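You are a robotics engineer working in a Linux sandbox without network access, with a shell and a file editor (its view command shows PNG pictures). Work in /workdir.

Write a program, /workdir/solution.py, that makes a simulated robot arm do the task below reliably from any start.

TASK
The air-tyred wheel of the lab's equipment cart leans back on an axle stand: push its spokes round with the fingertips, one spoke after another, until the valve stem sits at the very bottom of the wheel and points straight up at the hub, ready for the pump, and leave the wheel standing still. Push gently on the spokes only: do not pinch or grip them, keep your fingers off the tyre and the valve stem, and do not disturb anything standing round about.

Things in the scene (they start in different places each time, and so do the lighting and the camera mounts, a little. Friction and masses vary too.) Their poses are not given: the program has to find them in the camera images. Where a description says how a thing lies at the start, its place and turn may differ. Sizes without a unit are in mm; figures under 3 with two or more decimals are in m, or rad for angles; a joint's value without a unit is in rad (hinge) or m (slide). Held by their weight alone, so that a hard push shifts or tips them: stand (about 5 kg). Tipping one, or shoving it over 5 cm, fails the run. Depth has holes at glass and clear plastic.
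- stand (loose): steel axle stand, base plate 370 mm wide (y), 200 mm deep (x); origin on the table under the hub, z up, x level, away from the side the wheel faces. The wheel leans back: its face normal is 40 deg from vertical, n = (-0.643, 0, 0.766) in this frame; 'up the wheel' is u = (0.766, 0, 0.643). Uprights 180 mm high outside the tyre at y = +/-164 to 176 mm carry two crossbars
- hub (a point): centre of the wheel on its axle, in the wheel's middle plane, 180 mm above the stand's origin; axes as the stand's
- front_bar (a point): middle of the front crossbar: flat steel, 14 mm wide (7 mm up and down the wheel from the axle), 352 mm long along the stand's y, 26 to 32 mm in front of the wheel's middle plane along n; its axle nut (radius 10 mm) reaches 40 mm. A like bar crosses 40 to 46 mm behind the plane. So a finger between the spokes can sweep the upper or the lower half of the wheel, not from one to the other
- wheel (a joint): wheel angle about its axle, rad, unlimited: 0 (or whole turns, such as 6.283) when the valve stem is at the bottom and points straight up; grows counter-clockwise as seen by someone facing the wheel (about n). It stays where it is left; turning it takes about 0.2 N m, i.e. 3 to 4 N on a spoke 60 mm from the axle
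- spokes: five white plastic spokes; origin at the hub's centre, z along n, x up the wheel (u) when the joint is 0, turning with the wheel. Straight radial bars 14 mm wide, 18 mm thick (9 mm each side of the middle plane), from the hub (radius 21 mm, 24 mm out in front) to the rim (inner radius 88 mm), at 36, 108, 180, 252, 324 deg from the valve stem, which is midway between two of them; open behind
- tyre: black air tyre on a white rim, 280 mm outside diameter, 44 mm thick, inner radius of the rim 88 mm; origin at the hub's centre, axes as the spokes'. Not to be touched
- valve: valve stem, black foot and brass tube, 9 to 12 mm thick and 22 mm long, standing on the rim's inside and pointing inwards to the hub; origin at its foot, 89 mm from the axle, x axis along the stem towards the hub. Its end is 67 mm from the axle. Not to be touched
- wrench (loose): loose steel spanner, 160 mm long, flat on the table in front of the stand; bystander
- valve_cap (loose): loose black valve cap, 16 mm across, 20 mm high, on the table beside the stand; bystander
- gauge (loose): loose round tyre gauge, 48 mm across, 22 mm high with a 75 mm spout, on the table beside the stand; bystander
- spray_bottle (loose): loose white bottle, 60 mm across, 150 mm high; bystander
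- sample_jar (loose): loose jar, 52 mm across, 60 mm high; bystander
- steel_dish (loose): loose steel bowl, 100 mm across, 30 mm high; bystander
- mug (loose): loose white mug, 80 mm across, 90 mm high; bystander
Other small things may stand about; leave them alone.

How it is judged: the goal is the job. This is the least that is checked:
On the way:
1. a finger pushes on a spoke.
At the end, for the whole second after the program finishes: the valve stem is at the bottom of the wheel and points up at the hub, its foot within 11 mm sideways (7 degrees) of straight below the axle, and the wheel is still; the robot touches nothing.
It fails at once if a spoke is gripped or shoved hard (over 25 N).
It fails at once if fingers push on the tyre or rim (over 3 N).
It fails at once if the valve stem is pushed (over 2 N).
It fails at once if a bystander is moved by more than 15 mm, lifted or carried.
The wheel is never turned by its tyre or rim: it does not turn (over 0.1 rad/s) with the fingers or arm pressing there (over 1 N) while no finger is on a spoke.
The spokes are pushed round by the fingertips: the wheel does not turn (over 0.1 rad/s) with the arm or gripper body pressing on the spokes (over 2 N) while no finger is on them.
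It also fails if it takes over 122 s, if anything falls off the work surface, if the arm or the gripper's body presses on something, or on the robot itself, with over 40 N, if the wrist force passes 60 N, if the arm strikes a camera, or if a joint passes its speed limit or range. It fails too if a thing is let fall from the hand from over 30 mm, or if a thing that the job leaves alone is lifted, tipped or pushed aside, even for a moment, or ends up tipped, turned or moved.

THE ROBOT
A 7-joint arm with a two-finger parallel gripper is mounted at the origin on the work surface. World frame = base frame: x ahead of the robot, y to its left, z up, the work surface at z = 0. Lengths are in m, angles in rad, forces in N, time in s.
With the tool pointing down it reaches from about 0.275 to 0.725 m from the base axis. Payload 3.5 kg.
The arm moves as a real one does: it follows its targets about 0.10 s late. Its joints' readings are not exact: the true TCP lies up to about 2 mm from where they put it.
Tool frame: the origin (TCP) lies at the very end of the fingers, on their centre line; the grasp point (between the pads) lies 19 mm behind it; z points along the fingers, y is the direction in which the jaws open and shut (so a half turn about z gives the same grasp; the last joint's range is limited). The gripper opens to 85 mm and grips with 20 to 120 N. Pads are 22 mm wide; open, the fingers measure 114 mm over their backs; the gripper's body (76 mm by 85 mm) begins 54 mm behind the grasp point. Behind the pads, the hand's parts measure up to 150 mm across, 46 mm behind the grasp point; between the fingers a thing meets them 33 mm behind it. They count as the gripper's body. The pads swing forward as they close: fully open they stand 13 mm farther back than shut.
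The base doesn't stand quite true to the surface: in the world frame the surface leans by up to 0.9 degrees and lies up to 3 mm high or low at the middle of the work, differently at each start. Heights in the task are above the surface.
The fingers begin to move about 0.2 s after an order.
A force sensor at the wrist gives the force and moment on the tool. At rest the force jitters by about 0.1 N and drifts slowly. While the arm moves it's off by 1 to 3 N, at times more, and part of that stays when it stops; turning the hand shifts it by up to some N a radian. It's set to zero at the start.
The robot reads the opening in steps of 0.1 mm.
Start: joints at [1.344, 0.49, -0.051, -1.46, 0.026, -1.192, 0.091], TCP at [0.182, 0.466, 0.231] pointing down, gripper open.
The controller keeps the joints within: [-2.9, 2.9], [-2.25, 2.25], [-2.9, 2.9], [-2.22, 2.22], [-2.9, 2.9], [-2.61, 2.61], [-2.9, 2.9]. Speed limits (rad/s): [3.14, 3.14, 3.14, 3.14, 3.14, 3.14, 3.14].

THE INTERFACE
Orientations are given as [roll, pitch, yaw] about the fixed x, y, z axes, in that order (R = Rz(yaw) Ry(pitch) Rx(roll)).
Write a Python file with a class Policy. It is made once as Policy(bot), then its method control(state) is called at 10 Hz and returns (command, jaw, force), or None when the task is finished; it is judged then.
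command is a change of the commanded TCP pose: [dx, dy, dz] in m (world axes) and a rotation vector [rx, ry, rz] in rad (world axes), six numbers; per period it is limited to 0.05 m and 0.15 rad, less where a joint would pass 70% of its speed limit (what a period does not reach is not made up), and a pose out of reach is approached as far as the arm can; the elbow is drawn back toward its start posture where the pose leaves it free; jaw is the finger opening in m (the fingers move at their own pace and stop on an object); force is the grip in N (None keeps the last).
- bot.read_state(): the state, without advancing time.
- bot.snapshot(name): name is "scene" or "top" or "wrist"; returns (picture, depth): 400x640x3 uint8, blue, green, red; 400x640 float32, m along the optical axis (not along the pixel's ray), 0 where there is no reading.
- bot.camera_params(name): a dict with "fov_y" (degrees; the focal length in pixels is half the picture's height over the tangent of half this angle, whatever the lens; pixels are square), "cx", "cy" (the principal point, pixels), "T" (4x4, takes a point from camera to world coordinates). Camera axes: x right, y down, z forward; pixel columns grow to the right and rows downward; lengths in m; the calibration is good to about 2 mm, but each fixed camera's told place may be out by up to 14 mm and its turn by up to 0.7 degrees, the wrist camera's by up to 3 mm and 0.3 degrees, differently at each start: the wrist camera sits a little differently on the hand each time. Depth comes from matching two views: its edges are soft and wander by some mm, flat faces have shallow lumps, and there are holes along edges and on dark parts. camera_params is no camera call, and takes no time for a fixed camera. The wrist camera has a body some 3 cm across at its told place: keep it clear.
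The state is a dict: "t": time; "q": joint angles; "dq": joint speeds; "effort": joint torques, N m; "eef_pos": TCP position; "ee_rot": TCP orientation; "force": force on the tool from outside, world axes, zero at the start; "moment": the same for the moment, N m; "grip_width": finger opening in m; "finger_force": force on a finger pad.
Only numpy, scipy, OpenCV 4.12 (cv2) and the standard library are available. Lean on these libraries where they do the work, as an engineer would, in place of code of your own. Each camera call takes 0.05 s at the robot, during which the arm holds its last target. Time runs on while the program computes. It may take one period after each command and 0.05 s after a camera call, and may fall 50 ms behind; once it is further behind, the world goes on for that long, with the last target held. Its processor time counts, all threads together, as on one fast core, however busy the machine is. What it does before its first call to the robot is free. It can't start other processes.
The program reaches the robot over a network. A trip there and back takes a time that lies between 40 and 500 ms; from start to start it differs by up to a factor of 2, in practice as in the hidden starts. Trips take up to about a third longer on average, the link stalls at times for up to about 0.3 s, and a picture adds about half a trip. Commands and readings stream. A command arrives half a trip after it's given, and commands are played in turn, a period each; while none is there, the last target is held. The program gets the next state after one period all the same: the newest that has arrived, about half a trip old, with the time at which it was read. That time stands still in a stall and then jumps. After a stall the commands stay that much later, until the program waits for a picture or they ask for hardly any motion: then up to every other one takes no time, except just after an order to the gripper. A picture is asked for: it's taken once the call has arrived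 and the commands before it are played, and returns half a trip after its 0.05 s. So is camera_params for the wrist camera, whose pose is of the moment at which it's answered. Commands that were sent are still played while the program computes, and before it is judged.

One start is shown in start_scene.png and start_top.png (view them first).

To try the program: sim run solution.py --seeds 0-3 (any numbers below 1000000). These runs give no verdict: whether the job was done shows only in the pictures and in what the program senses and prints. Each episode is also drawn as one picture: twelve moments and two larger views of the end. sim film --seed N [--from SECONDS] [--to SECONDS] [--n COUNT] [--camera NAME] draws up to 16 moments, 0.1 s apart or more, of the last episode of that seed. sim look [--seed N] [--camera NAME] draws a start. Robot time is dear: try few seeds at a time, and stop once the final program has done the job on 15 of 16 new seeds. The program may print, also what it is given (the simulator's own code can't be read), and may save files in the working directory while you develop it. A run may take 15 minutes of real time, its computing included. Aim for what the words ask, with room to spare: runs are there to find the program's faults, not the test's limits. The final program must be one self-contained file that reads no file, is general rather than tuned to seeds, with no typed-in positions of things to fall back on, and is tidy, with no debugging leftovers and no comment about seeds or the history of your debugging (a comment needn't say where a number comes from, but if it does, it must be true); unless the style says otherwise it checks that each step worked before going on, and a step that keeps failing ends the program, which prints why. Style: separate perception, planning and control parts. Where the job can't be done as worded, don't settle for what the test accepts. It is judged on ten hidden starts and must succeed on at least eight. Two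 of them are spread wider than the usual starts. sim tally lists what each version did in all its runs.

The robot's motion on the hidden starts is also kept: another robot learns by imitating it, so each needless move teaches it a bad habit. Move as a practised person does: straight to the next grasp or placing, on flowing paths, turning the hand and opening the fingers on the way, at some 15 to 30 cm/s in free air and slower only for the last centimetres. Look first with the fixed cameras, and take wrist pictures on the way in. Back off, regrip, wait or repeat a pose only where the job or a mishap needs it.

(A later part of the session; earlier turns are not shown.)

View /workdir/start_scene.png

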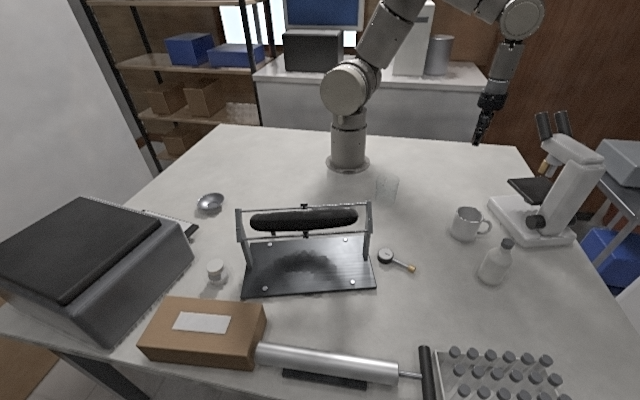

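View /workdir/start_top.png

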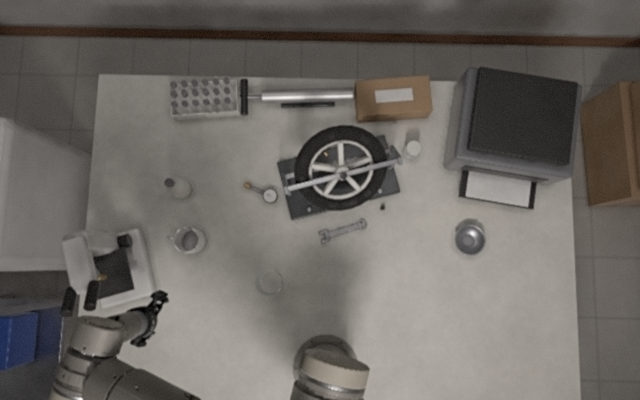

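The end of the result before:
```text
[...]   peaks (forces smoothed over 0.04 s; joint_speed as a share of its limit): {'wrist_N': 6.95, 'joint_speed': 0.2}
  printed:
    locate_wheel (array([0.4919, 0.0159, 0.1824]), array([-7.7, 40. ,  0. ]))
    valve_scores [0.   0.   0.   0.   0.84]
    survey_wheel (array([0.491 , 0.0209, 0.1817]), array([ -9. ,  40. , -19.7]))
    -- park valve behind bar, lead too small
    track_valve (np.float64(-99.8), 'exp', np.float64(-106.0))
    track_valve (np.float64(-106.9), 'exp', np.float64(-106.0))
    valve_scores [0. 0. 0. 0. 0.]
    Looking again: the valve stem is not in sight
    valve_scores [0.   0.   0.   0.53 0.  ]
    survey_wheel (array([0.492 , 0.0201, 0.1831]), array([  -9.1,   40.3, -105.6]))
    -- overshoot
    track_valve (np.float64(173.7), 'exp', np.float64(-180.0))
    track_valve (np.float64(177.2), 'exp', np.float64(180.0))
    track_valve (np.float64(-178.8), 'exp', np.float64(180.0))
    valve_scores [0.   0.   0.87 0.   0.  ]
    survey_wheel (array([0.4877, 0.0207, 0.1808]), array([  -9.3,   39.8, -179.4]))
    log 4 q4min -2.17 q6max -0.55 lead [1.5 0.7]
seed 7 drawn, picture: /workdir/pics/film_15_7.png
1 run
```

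```bash
cd /workdir; sim run solution.py --seeds 100-107
```

```text
seed 100: ran (14.72 s, 0.05 s of it while the program computed)
  peaks (forces smoothed over 0.04 s; joint_speed as a share of its limit): {'wrist_N': 6.56, 'joint_speed': 0.17}
  printed:
    Done: the valve is 0.2 degrees from the bottom
seed 101: ran (14.97 s)
  peaks (forces smoothed over 0.04 s; joint_speed as a share of its limit): {'wrist_N': 6.59, 'joint_speed': 0.21}
  printed:
    Done: the valve is 0.7 degrees from the bottom
seed 102: ran (14.83 s)
  peaks (forces smoothed over 0.04 s; joint_speed as a share of its limit): {'wrist_N': 6.43, 'joint_speed': 0.15}
  printed:
    Done: the valve is 0.2 degrees from the bottom
seed 103: ran (15.02 s, 0.05 s of it while the program computed)
  peaks (forces smoothed over 0.04 s; joint_speed as a share of its limit): {'wrist_N': 6.39, 'joint_speed': 0.29}
  printed:
    Done: the valve is 0.4 degrees from the bottom
seed 104: ran (14.94 s)
  peaks (forces smoothed over 0.04 s; joint_speed as a share of its limit): {'wrist_N': 6.79, 'joint_speed': 0.19}
  printed:
    Done: the valve is 0.3 degrees from the bottom
seed 105: ran (16.31 s)
  peaks (forces smoothed over 0.04 s; joint_speed as a share of its limit): {'wrist_N': 7.04, 'joint_speed': 0.15}
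  printed:
    Done: the valve is 0.1 degrees from the bottom
seed 106: ran (15.42 s, 0.05 s of it while the program computed)
  peaks (forces smoothed over 0.04 s; joint_speed as a share of its limit): {'wrist_N': 6.16, 'joint_speed': 0.14}
  printed:
    Done: the valve is 0.5 degrees from the bottom
seed 107: ran (15.94 s, 0.05 s of it while the program computed)
  peaks (forces smoothed over 0.04 s; joint_speed as a share of its limit): {'wrist_N': 6.66, 'joint_speed': 0.29}
  printed:
    Done: the valve is 0.9 degrees from the bottom
seed 100 drawn, picture: /workdir/pics/film_23_100.png
seed 101 drawn, picture: /workdir/pics/film_23_101.png
seed 102 drawn, picture: /workdir/pics/film_23_102.png
seed 103 drawn, picture: /workdir/pics/film_23_103.png
seed 104 drawn, picture: /workdir/pics/film_23_104.png
seed 105 drawn, picture: /workdir/pics/film_23_105.png
seed 106 drawn, picture: /workdir/pics/film_23_106.png
seed 107 drawn, picture: /workdir/pics/film_23_107.png
8 run
```

```bash
cd /workdir; sim run solution.py --seeds 108-115 | grep -v drawn; python3 - <<'E'
import cv2,glob,numpy as np
for name,r in(('a',range(100,108)),('b',range(108,116))):
    I=[cv2.resize(cv2.imread(glob.glob(f'pics/film_*_{s}.png')[0])[675:],None,fx=.75,fy=.75,interpolation=cv2.INTER_AREA) for s in r]
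    cv2.imwrite(name+'.png',np.vstack([np.hstack(I[i:i+2]) for i in range(0,8,2)]))
E
```

View /workdir/a.png

View /workdir/b.png

```text
seed 108: ran (14.87 s, 0.05 s of it while the program computed)
  peaks (forces smoothed over 0.04 s; joint_speed as a share of its limit): {'wrist_N': 6.33, 'joint_speed': 0.23}
  printed:
    Done: the valve is 0.8 degrees from the bottom
seed 109: ran (15.18 s)
  peaks (forces smoothed over 0.04 s; joint_speed as a share of its limit): {'wrist_N': 6.13, 'joint_speed': 0.18}
  printed:
    Done: the valve is 0.1 degrees from the bottom
seed 110: ran (15.36 s, 0.05 s of it while the program computed)
  peaks (forces smoothed over 0.04 s; joint_speed as a share of its limit): {'wrist_N': 6.3, 'joint_speed': 0.17}
  printed:
    Done: the valve is 0.2 degrees from the bottom
seed 111: ran (16.03 s, 0.07 s of it while the program computed)
  peaks (forces smoothed over 0.04 s; joint_speed as a share of its limit): {'wrist_N': 6.7, 'joint_speed': 0.36}
  printed:
    Done: the valve is 0.3 degrees from the bottom
seed 112: ran (14.31 s)
  peaks (forces smoothed over 0.04 s; joint_speed as a share of its limit): {'wrist_N': 6.23, 'joint_speed': 0.2}
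  printed:
    Done: the valve is 1.2 degrees from the bottom
seed 113: ran (15.43 s, 0.06 s of it while the program computed)
  peaks (forces smoothed over 0.04 s; joint_speed as a share of its limit): {'wrist_N': 6.43, 'joint_speed': 0.22}
  printed:
    Done: the valve is 0.9 degrees from the bottom
seed 114: ran (16.94 s, 0.05 s of it while the program computed)
  peaks (forces smoothed over 0.04 s; joint_speed as a share of its limit): {'wrist_N': 7.14, 'joint_speed': 0.23}
  printed:
    Done: the valve is 0.1 degrees from the bottom
seed 115: ran (15.47 s)
  peaks (forces smoothed over 0.04 s; joint_speed as a share of its limit): {'wrist_N': 6.45, 'joint_speed': 0.21}
  printed:
    Done: the valve is 1.2 degrees from the bottom
8 run
```

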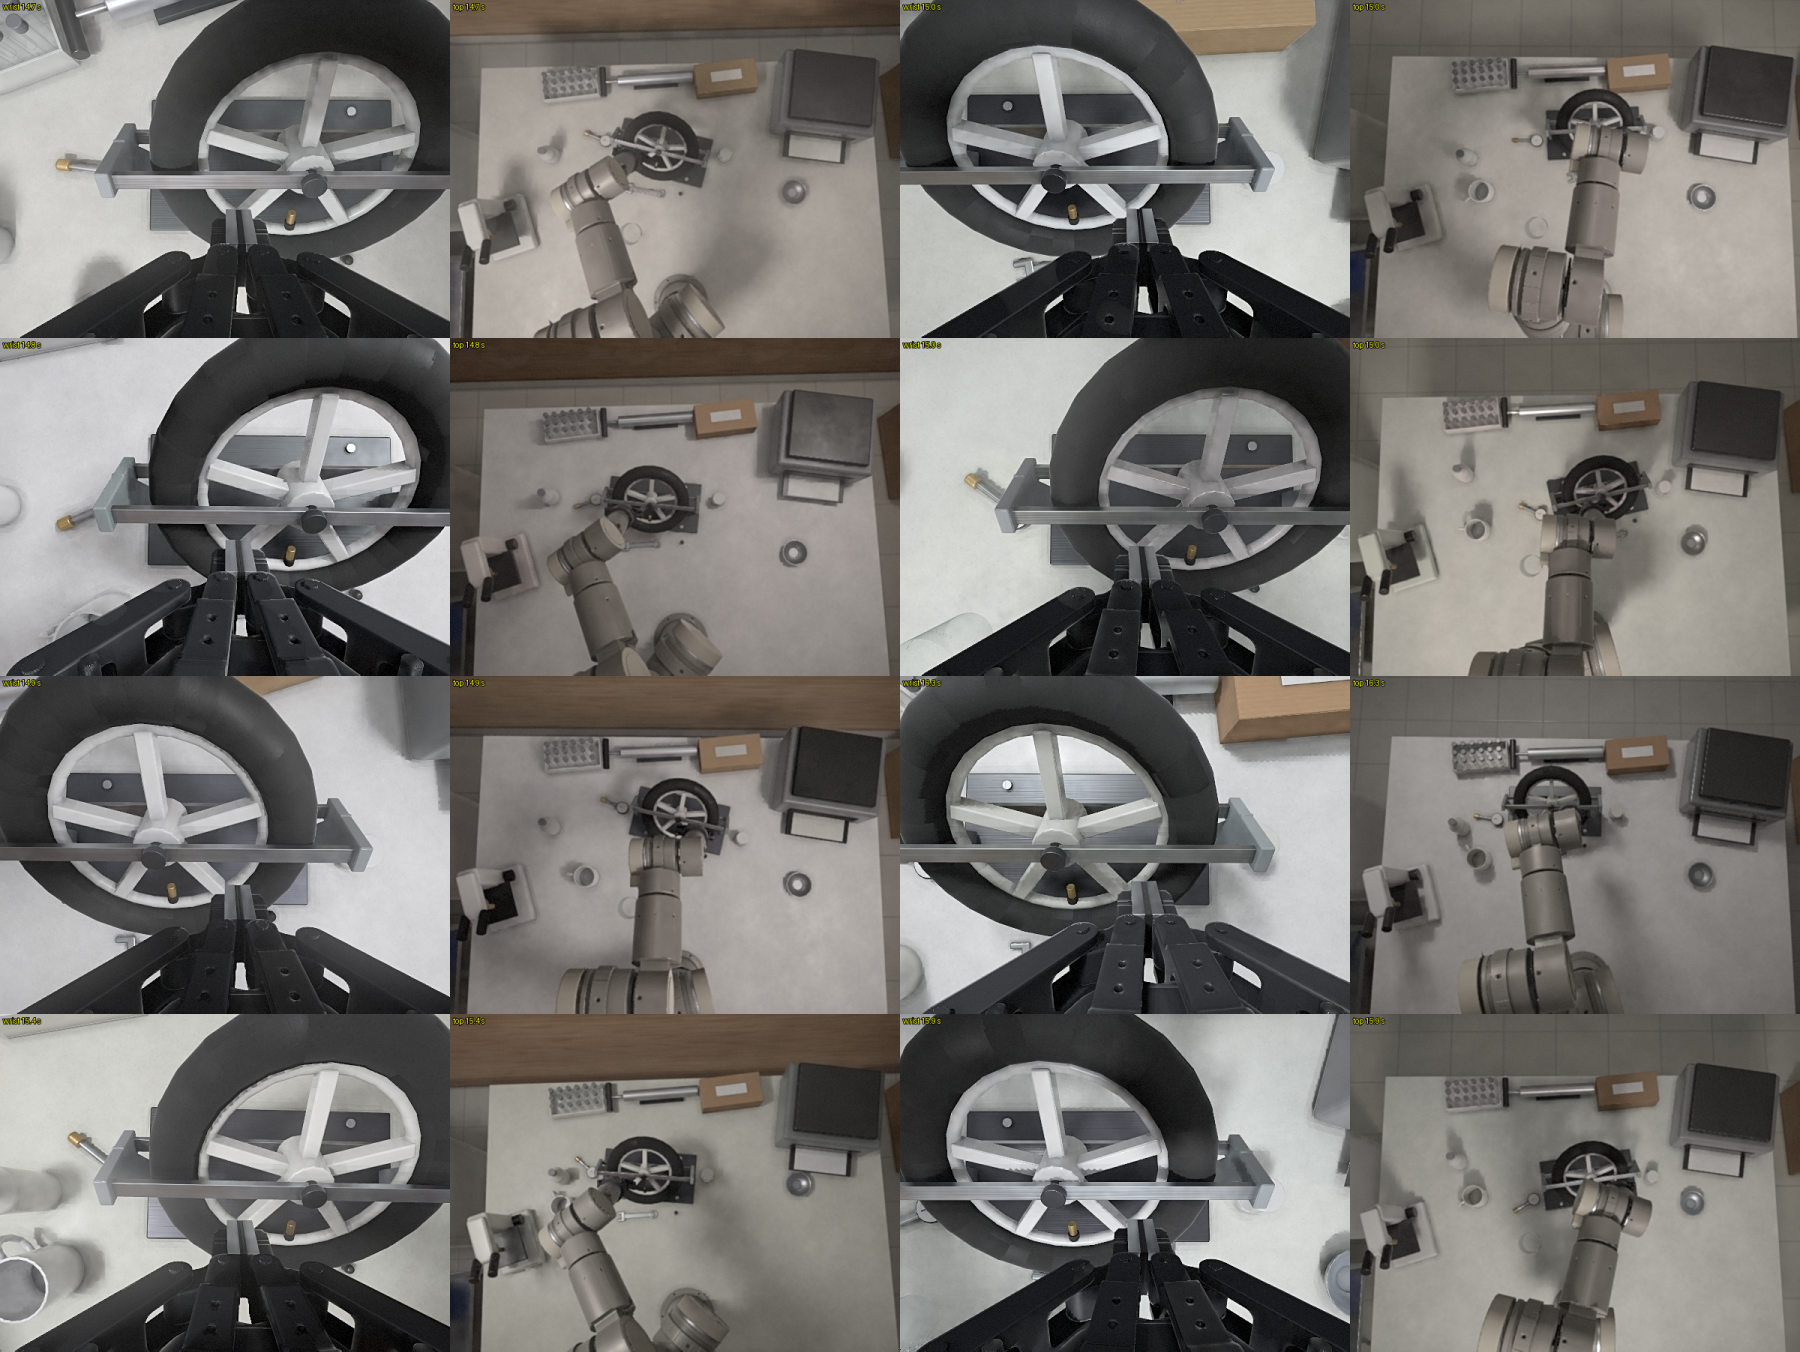

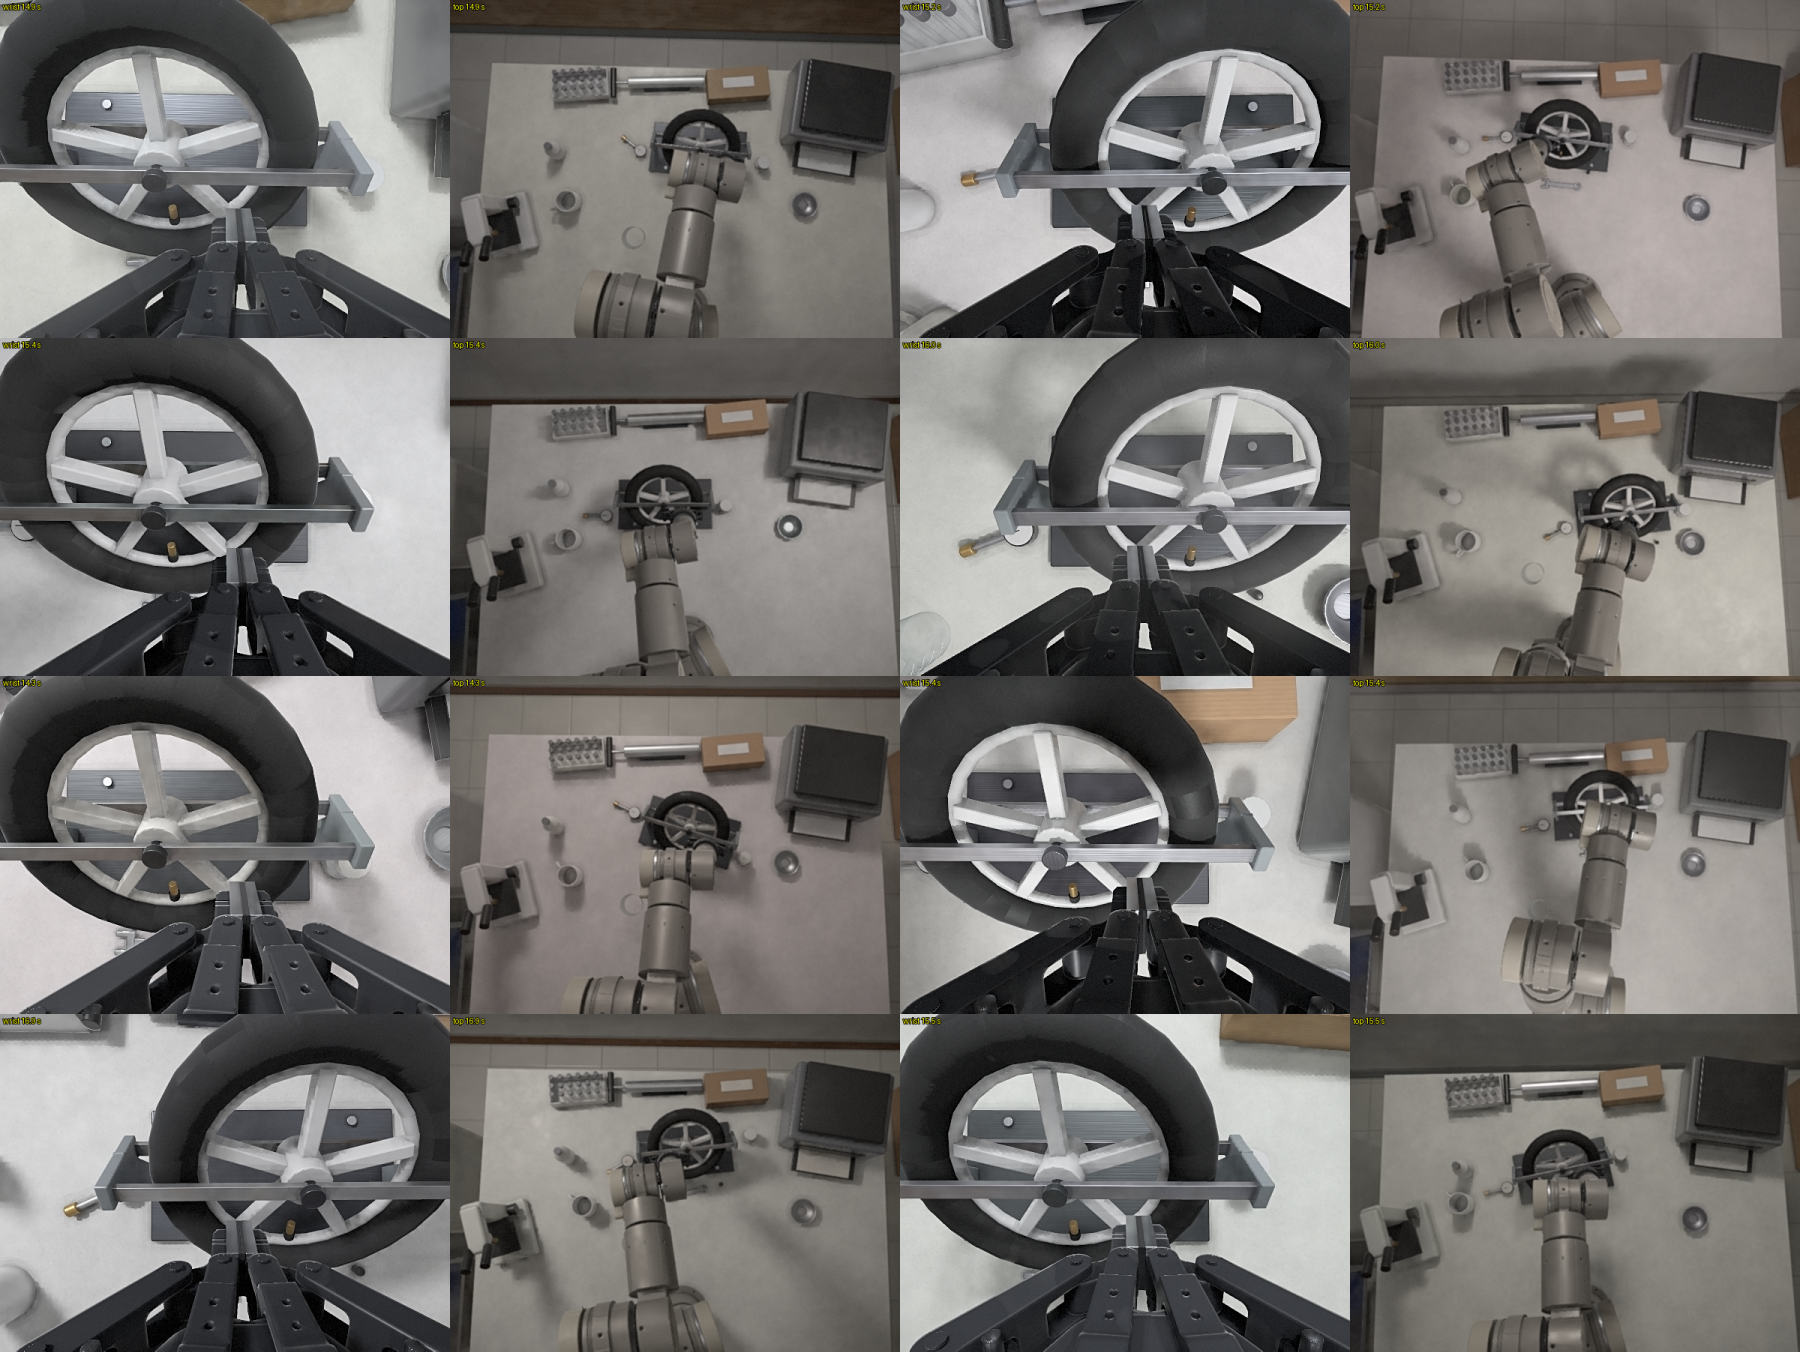

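```bash
cd /workdir; sim film --seed 111 --from 5 --to 14 --n 12 --camera wrist; cp "$(ls -t pics/*.png | head -1)" a.png; sim tally | tail -8; sed -n '/-- planning/,$p' solution.py; rm -f dbg.py stress.py st_tail.py grab.py look.py
```

View /workdir/a.png

```text
picture: /workdir/pics/part_0_111.png
version 1, grab.py: 8 runs, on seeds 0-7; peak wrist force 0 N, highest fall 0 mm, largest shift of a thing to be left alone 0 mm
version 2, look.py: 2 runs, on seeds 0,7; peak wrist force 2 N, highest fall 0 mm, largest shift of a thing to be left alone 0 mm
version 3, dbg.py: 2 runs, on seeds 0-1; peak wrist force 8 N, highest fall 0 mm, largest shift of a thing to be left alone 0 mm
version 4, stress.py: 2 runs, on seeds 7,10; peak wrist force 7 N, highest fall 0 mm, largest shift of a thing to be left alone 0 mm
version 5, stress.py: 1 runs, on seeds 7; peak wrist force 7 N, highest fall 0 mm, largest shift of a thing to be left alone 0 mm
version 6, solution.py as it stands: 16 runs, on seeds 100-115; peak wrist force 7 N, highest fall 0 mm, largest shift of a thing to be left alone 0 mm
# ------------------------------------------------------------------ planning
# A path is a list of (point in the wheel frame, speed on the way to it).

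# The hand stands steeper than the axle, which keeps elbow and wrist away from their limits.
HAND_TILT = np.radians(20)
HAND_AXIS = np.array([np.tan(LEAN - HAND_TILT), 0, 1])  # up the fingers, per unit of height
TIP_HEIGHT, HOVER_HEIGHT = -0.005, 0.024
# Corners of the shut fingers' outline between the spokes, from the TCP: pads, then the ribs behind them.
OUTLINE = np.array([(x, side * y) for side in (-1, 1) for x, y in
                    ((-0.0105, 0.0075), (0.0165, 0.0075), (-0.001, 0.0125), (0.013, 0.0125))])
OUTLINE_MIDDLE = OUTLINE.mean(axis=0)
PUSH_RADIUS = 0.055
ENTRY_GAP, RELEASE_GAP = 0.007, 0.005
# Spoke angles, counted in the sense of the push, between which the fingers clear the crossbar.
FIRST_SPOKE, LAST_SPOKE = np.radians(-38), np.radians(75)
HANDOVER = SPOKE_PITCH
# Where the TCP stands for a view of the whole wheel; the later places uncover what the first hides.
VIEWPOINTS = ((0.035, 0.0, 0.10), (-0.055, 0.0, 0.13), (0.10, 0.0, 0.09))
FREE_SPEED, NEAR_SPEED, GAP_SPEED, PUSH_SPEED, TOUCH_SPEED = 0.28, 0.16, 0.08, 0.075, 0.03


@dataclass(frozen=True)
class Stroke:
    """One spoke pushed from start to end; both angles count in the sense of the push."""
    sense: int  # +1 counter-clockwise, -1 clockwise
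    start: float
    end: float

    def tip(self, spoke, gap=0.0, height=TIP_HEIGHT):
        """The TCP that has the fingers `gap` behind a spoke, drawn back to the given height."""
        along = np.array([np.cos(spoke), self.sense * np.sin(spoke)])
        ahead = np.array([-np.sin(spoke), self.sense * np.cos(spoke)])
        standoff = SPOKE_HALF_WIDTH + np.max(OUTLINE @ ahead) + gap
        place = (PUSH_RADIUS - OUTLINE_MIDDLE @ along) * along - standoff * ahead
        return np.array([*place, TIP_HEIGHT]) + HAND_AXIS * (height - TIP_HEIGHT)


def hand_rotation(wheel):
    """Fingers toward the wheel, jaws level, the wrist camera on the upper side."""
    return Rotation.from_matrix(wheel_axes(wheel.yaw, HAND_TILT) @ np.diag([1, -1, -1]))


def plan_stroke(wheel):
    """Finish the turn in one stroke if a spoke allows it; else take the one that can go farthest."""
    sense, turn = (1 if wheel.turn_left > 0 else -1), abs(wheel.turn_left)
    # The spoke half a pitch ahead of the valve is left out: the fingers would share its gap.
    spokes = wrap(sense * wheel.valve + SPOKE_PITCH * (np.arange(1, 5) + 0.5))
    spokes = spokes[spokes >= FIRST_SPOKE]
    finishing = spokes[spokes + turn <= LAST_SPOKE]
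    if finishing.size:
        return Stroke(sense, finishing.max(), finishing.max() + turn)
    return Stroke(sense, spokes.min(), HANDOVER)


def stroke_path(stroke, lead):
    """Over the spokes, down into the gap and round the hub, to `lead` beyond the stroke's end.

    The push is slow at both ends, so that the wheel is not knocked and does not coast on.
    """
    start, end = stroke.start + min(lead, 0), stroke.end + lead
    angles = np.linspace(start, end, 2 + int((end - start) / np.radians(3)))
    from_ends = np.minimum(angles - start, end - angles)
    speeds = np.interp(from_ends, np.radians([4, 14]), [TOUCH_SPEED, PUSH_SPEED])
    return [(stroke.tip(start, ENTRY_GAP, HOVER_HEIGHT), NEAR_SPEED),
            (stroke.tip(start, ENTRY_GAP), GAP_SPEED),
            *((stroke.tip(angle), speed) for angle, speed in zip(angles, speeds))]


def exit_path(stroke, tip):
    """Off the spoke and out of the gap, from the fingers' present place."""
    free = tip + stroke.tip(stroke.end, RELEASE_GAP) - stroke.tip(stroke.end)
    return [(free, GAP_SPEED), (free + HAND_AXIS * (HOVER_HEIGHT - tip[2]), GAP_SPEED)]


def leaving_path(stroke):
    """Out along the axle, far enough to one side for the camera to see the bottom of the wheel."""
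    return [(np.array([0.045, stroke.sense * 0.05, 0.055]), NEAR_SPEED),
            (np.array([0.030, stroke.sense * 0.065, 0.105]), NEAR_SPEED)]


def transfer_path(start, goal):
    """A shallow arch that stays in front of the stand and above the things on the table."""
    middle = (start + goal) / 2 + np.array([np.sin(LEAN), 0, np.cos(LEAN)]) * 0.2 * np.linalg.norm(goal - start)
    return [((1 - s) ** 2 * start + 2 * s * (1 - s) * middle + s ** 2 * goal, FREE_SPEED)
            for s in np.linspace(0, 1, 13)[1:]]


# ------------------------------------------------------------------- control

PERIOD = 0.1
JAW_FORCE = 20.0
# Limits on the change of the wrist force along a path; turning the hand alone shifts the reading.
PUSH_LIMIT, TRANSFER_LIMIT = 16.0, 35.0
AIM, ACCEPT, MAX_LEAD = np.radians([2.0, 3.5, 12.0])
MAX_STROKES, MAX_NUDGES, MAX_ATTEMPTS = 4, 2, 3


def sample_path(points, speeds, blend):
    """One point per period along a polyline, corners and speed changes blended over `blend` s."""
    times = np.r_[0, np.cumsum(np.linalg.norm(np.diff(points, axis=0), axis=1) / speeds)]
    periods = max(1, int(np.ceil((times[-1] + blend) / PERIOD)))
    ticks = np.arange(1, periods + 1) * (times[-1] + blend) / periods
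    window = ticks[:, None] - np.linspace(0, blend, 21)
    weights = np.hanning(23)[1:-1]
    return np.column_stack([np.average(np.interp(window, times, axis), axis=1, weights=weights)
                            for axis in points.T])


class Arm:
    """Streams paths to the robot as pose changes and takes its pictures."""

    def __init__(self, bot, state):
        self.bot, self.state = bot, state
        self.wrist_camera = self.mount = None
        self.adopt_pose(state)

    @staticmethod
    def pose(state):
        pose = np.eye(4)
        pose[:3, :3] = Rotation.from_euler("xyz", state["ee_rot"]).as_matrix()
        pose[:3, 3] = state["eef_pos"]
        return pose

    def adopt_pose(self, state):
        """Take the pose that was reached as the commanded one."""
        self.position = np.array(state["eef_pos"])
        self.rotation = Rotation.from_euler("xyz", state["ee_rot"])

    def follow(self, wheel, path, blend=0.3, limit=PUSH_LIMIT):
        """Yield the commands for a path, turning the hand to face the wheel on the way."""
        corners = np.vstack([self.position, wheel.to_world([point for point, _ in path])])
        points = sample_path(corners, np.array([speed for _, speed in path]), blend)
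        travel = np.cumsum(np.linalg.norm(np.diff(np.vstack([self.position, points]), axis=0), axis=1))
        turn = Slerp([0, 1], Rotation.concatenate([self.rotation, hand_rotation(wheel)]))
        rest_force = np.array(self.state["force"])
        for point, rotation in zip(points, turn(travel / max(travel[-1], 1e-9))):
            force = np.linalg.norm(self.state["force"] - rest_force)
            if force > limit:
                raise Failure(f"the hand met {force:.0f} N")
            command = np.r_[point - self.position, (rotation * self.rotation.inv()).as_rotvec()]
            self.position, self.rotation = point, rotation
            yield command

    def top_view(self):
        return View(*self.bot.snapshot("top"), self.bot.camera_params("top"))

    def free_view(self):
        """A wrist picture in free air; also notes how the camera sits on the hand."""
        picture, depth = self.bot.snapshot("wrist")
        self.wrist_camera = self.bot.camera_params("wrist")
        self.state = self.bot.read_state()
        self.mount = np.linalg.inv(self.pose(self.state)) @ self.wrist_camera["T"]
        self.adopt_pose(self.state)
        return View(picture, depth, self.wrist_camera)

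    def quick_view(self):
        """A wrist picture placed by the arm's pose, which saves a trip to the robot."""
        picture, depth = self.bot.snapshot("wrist")
        pose = self.pose(self.bot.read_state()) @ self.mount
        return View(picture, depth, {**self.wrist_camera, "T": pose})


class Policy:
    def __init__(self, bot):
        self.bot = bot
        self.arm = self.steps = None
        self.lead = {1: 0.0, -1: 0.0}  # per sense, the measured angle by which a spoke lags the fingers' aim

    def control(self, state):
        if self.arm is None:
            self.arm = Arm(self.bot, state)
            self.steps = self.run()
        self.arm.state = state
        try:
            return next(self.steps), 0.0, JAW_FORCE
        except StopIteration:
            return None
        except Failure as failure:
            print(f"Stopped: {failure}")
            return None

    def run(self):
        wheel = self.find_wheel()
        transfer = transfer_path(wheel.to_local(self.arm.position), np.array(VIEWPOINTS[0]))
        yield from self.arm.follow(wheel, transfer, blend=0.8, limit=TRANSFER_LIMIT)
        wheel = yield from self.survey(wheel)
        attempts = 0
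        while abs(wheel.turn_left) > ACCEPT:
            if attempts == MAX_ATTEMPTS:
                raise Failure(f"the valve is still {np.degrees(wheel.turn_left):.0f} degrees from the bottom")
            attempts += 1
            yield from self.turn_wheel(wheel)
            wheel = yield from self.survey(wheel)
        print(f"Done: the valve is {abs(np.degrees(wheel.turn_left)):.1f} degrees from the bottom")

    def find_wheel(self):
        """The wheel's rough pose; a poor picture gets one more try."""
        try:
            return locate_wheel(self.arm.top_view())
        except Failure:
            return locate_wheel(self.arm.top_view())

    def survey(self, rough):
        """Measure the wheel from here; change the viewpoint only if that fails."""
        for viewpoint in (*VIEWPOINTS[1:], None):
            try:
                return survey_wheel(self.arm.free_view(), rough)
            except Failure as failure:
                if viewpoint is None:
                    raise
                print(f"Looking again: {failure}")
            yield from self.arm.follow(rough, [(viewpoint, NEAR_SPEED)], blend=0.5)

    def turn_wheel(self, wheel):
        """Push spoke after spoke until the valve is down or a stroke fails, then draw back."""
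        arm, way_out = self.arm, []
        for _ in range(MAX_STROKES):
            stroke = plan_stroke(wheel)
            try:
                yield from arm.follow(wheel, way_out + stroke_path(stroke, self.lead[stroke.sense]))
                wheel = yield from self.finish_stroke(wheel, stroke)
            except Failure as failure:
                print(f"Stroke failed: {failure}")
                tip = wheel.to_local(arm.position)
                way_out = [(tip + HAND_AXIS * max(HOVER_HEIGHT - tip[2], 0.005), GAP_SPEED)]
                break
            way_out = exit_path(stroke, wheel.to_local(arm.position))
            if abs(wheel.turn_left) <= ACCEPT:
                break
        yield from arm.follow(wheel, way_out + leaving_path(stroke), limit=np.inf)

    def finish_stroke(self, wheel, stroke):
        """Check how far the spoke came, and push on if it stands just short of the goal."""
        for nudges in range(MAX_NUDGES + 1):
            expected = wheel.valve + stroke.sense * (stroke.end - stroke.start)
            wheel = replace(wheel, valve=track_valve(self.arm.quick_view(), wheel, expected))
            short = stroke.sense * wrap(expected - wheel.valve)
            lead = self.lead[stroke.sense] + short
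            if abs(lead) > MAX_LEAD:
                raise Failure(f"the spoke stands {np.degrees(short):.0f} degrees short of the fingers' aim")
            self.lead[stroke.sense] = lead
            spoke, left = stroke.end - short, stroke.sense * wheel.turn_left
            if left <= AIM or spoke + left > LAST_SPOKE or nudges == MAX_NUDGES:
                return wheel
            stroke = Stroke(stroke.sense, spoke, spoke + left)
            yield from self.arm.follow(wheel, [(stroke.tip(stroke.end + lead), TOUCH_SPEED)])
```

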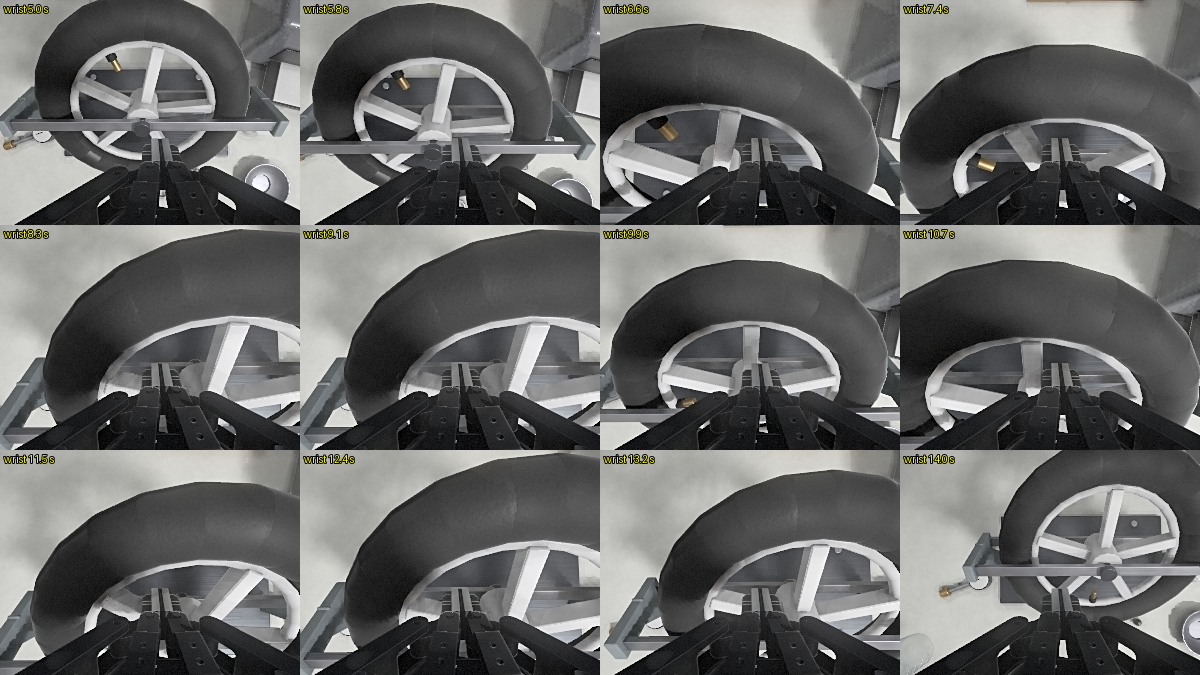

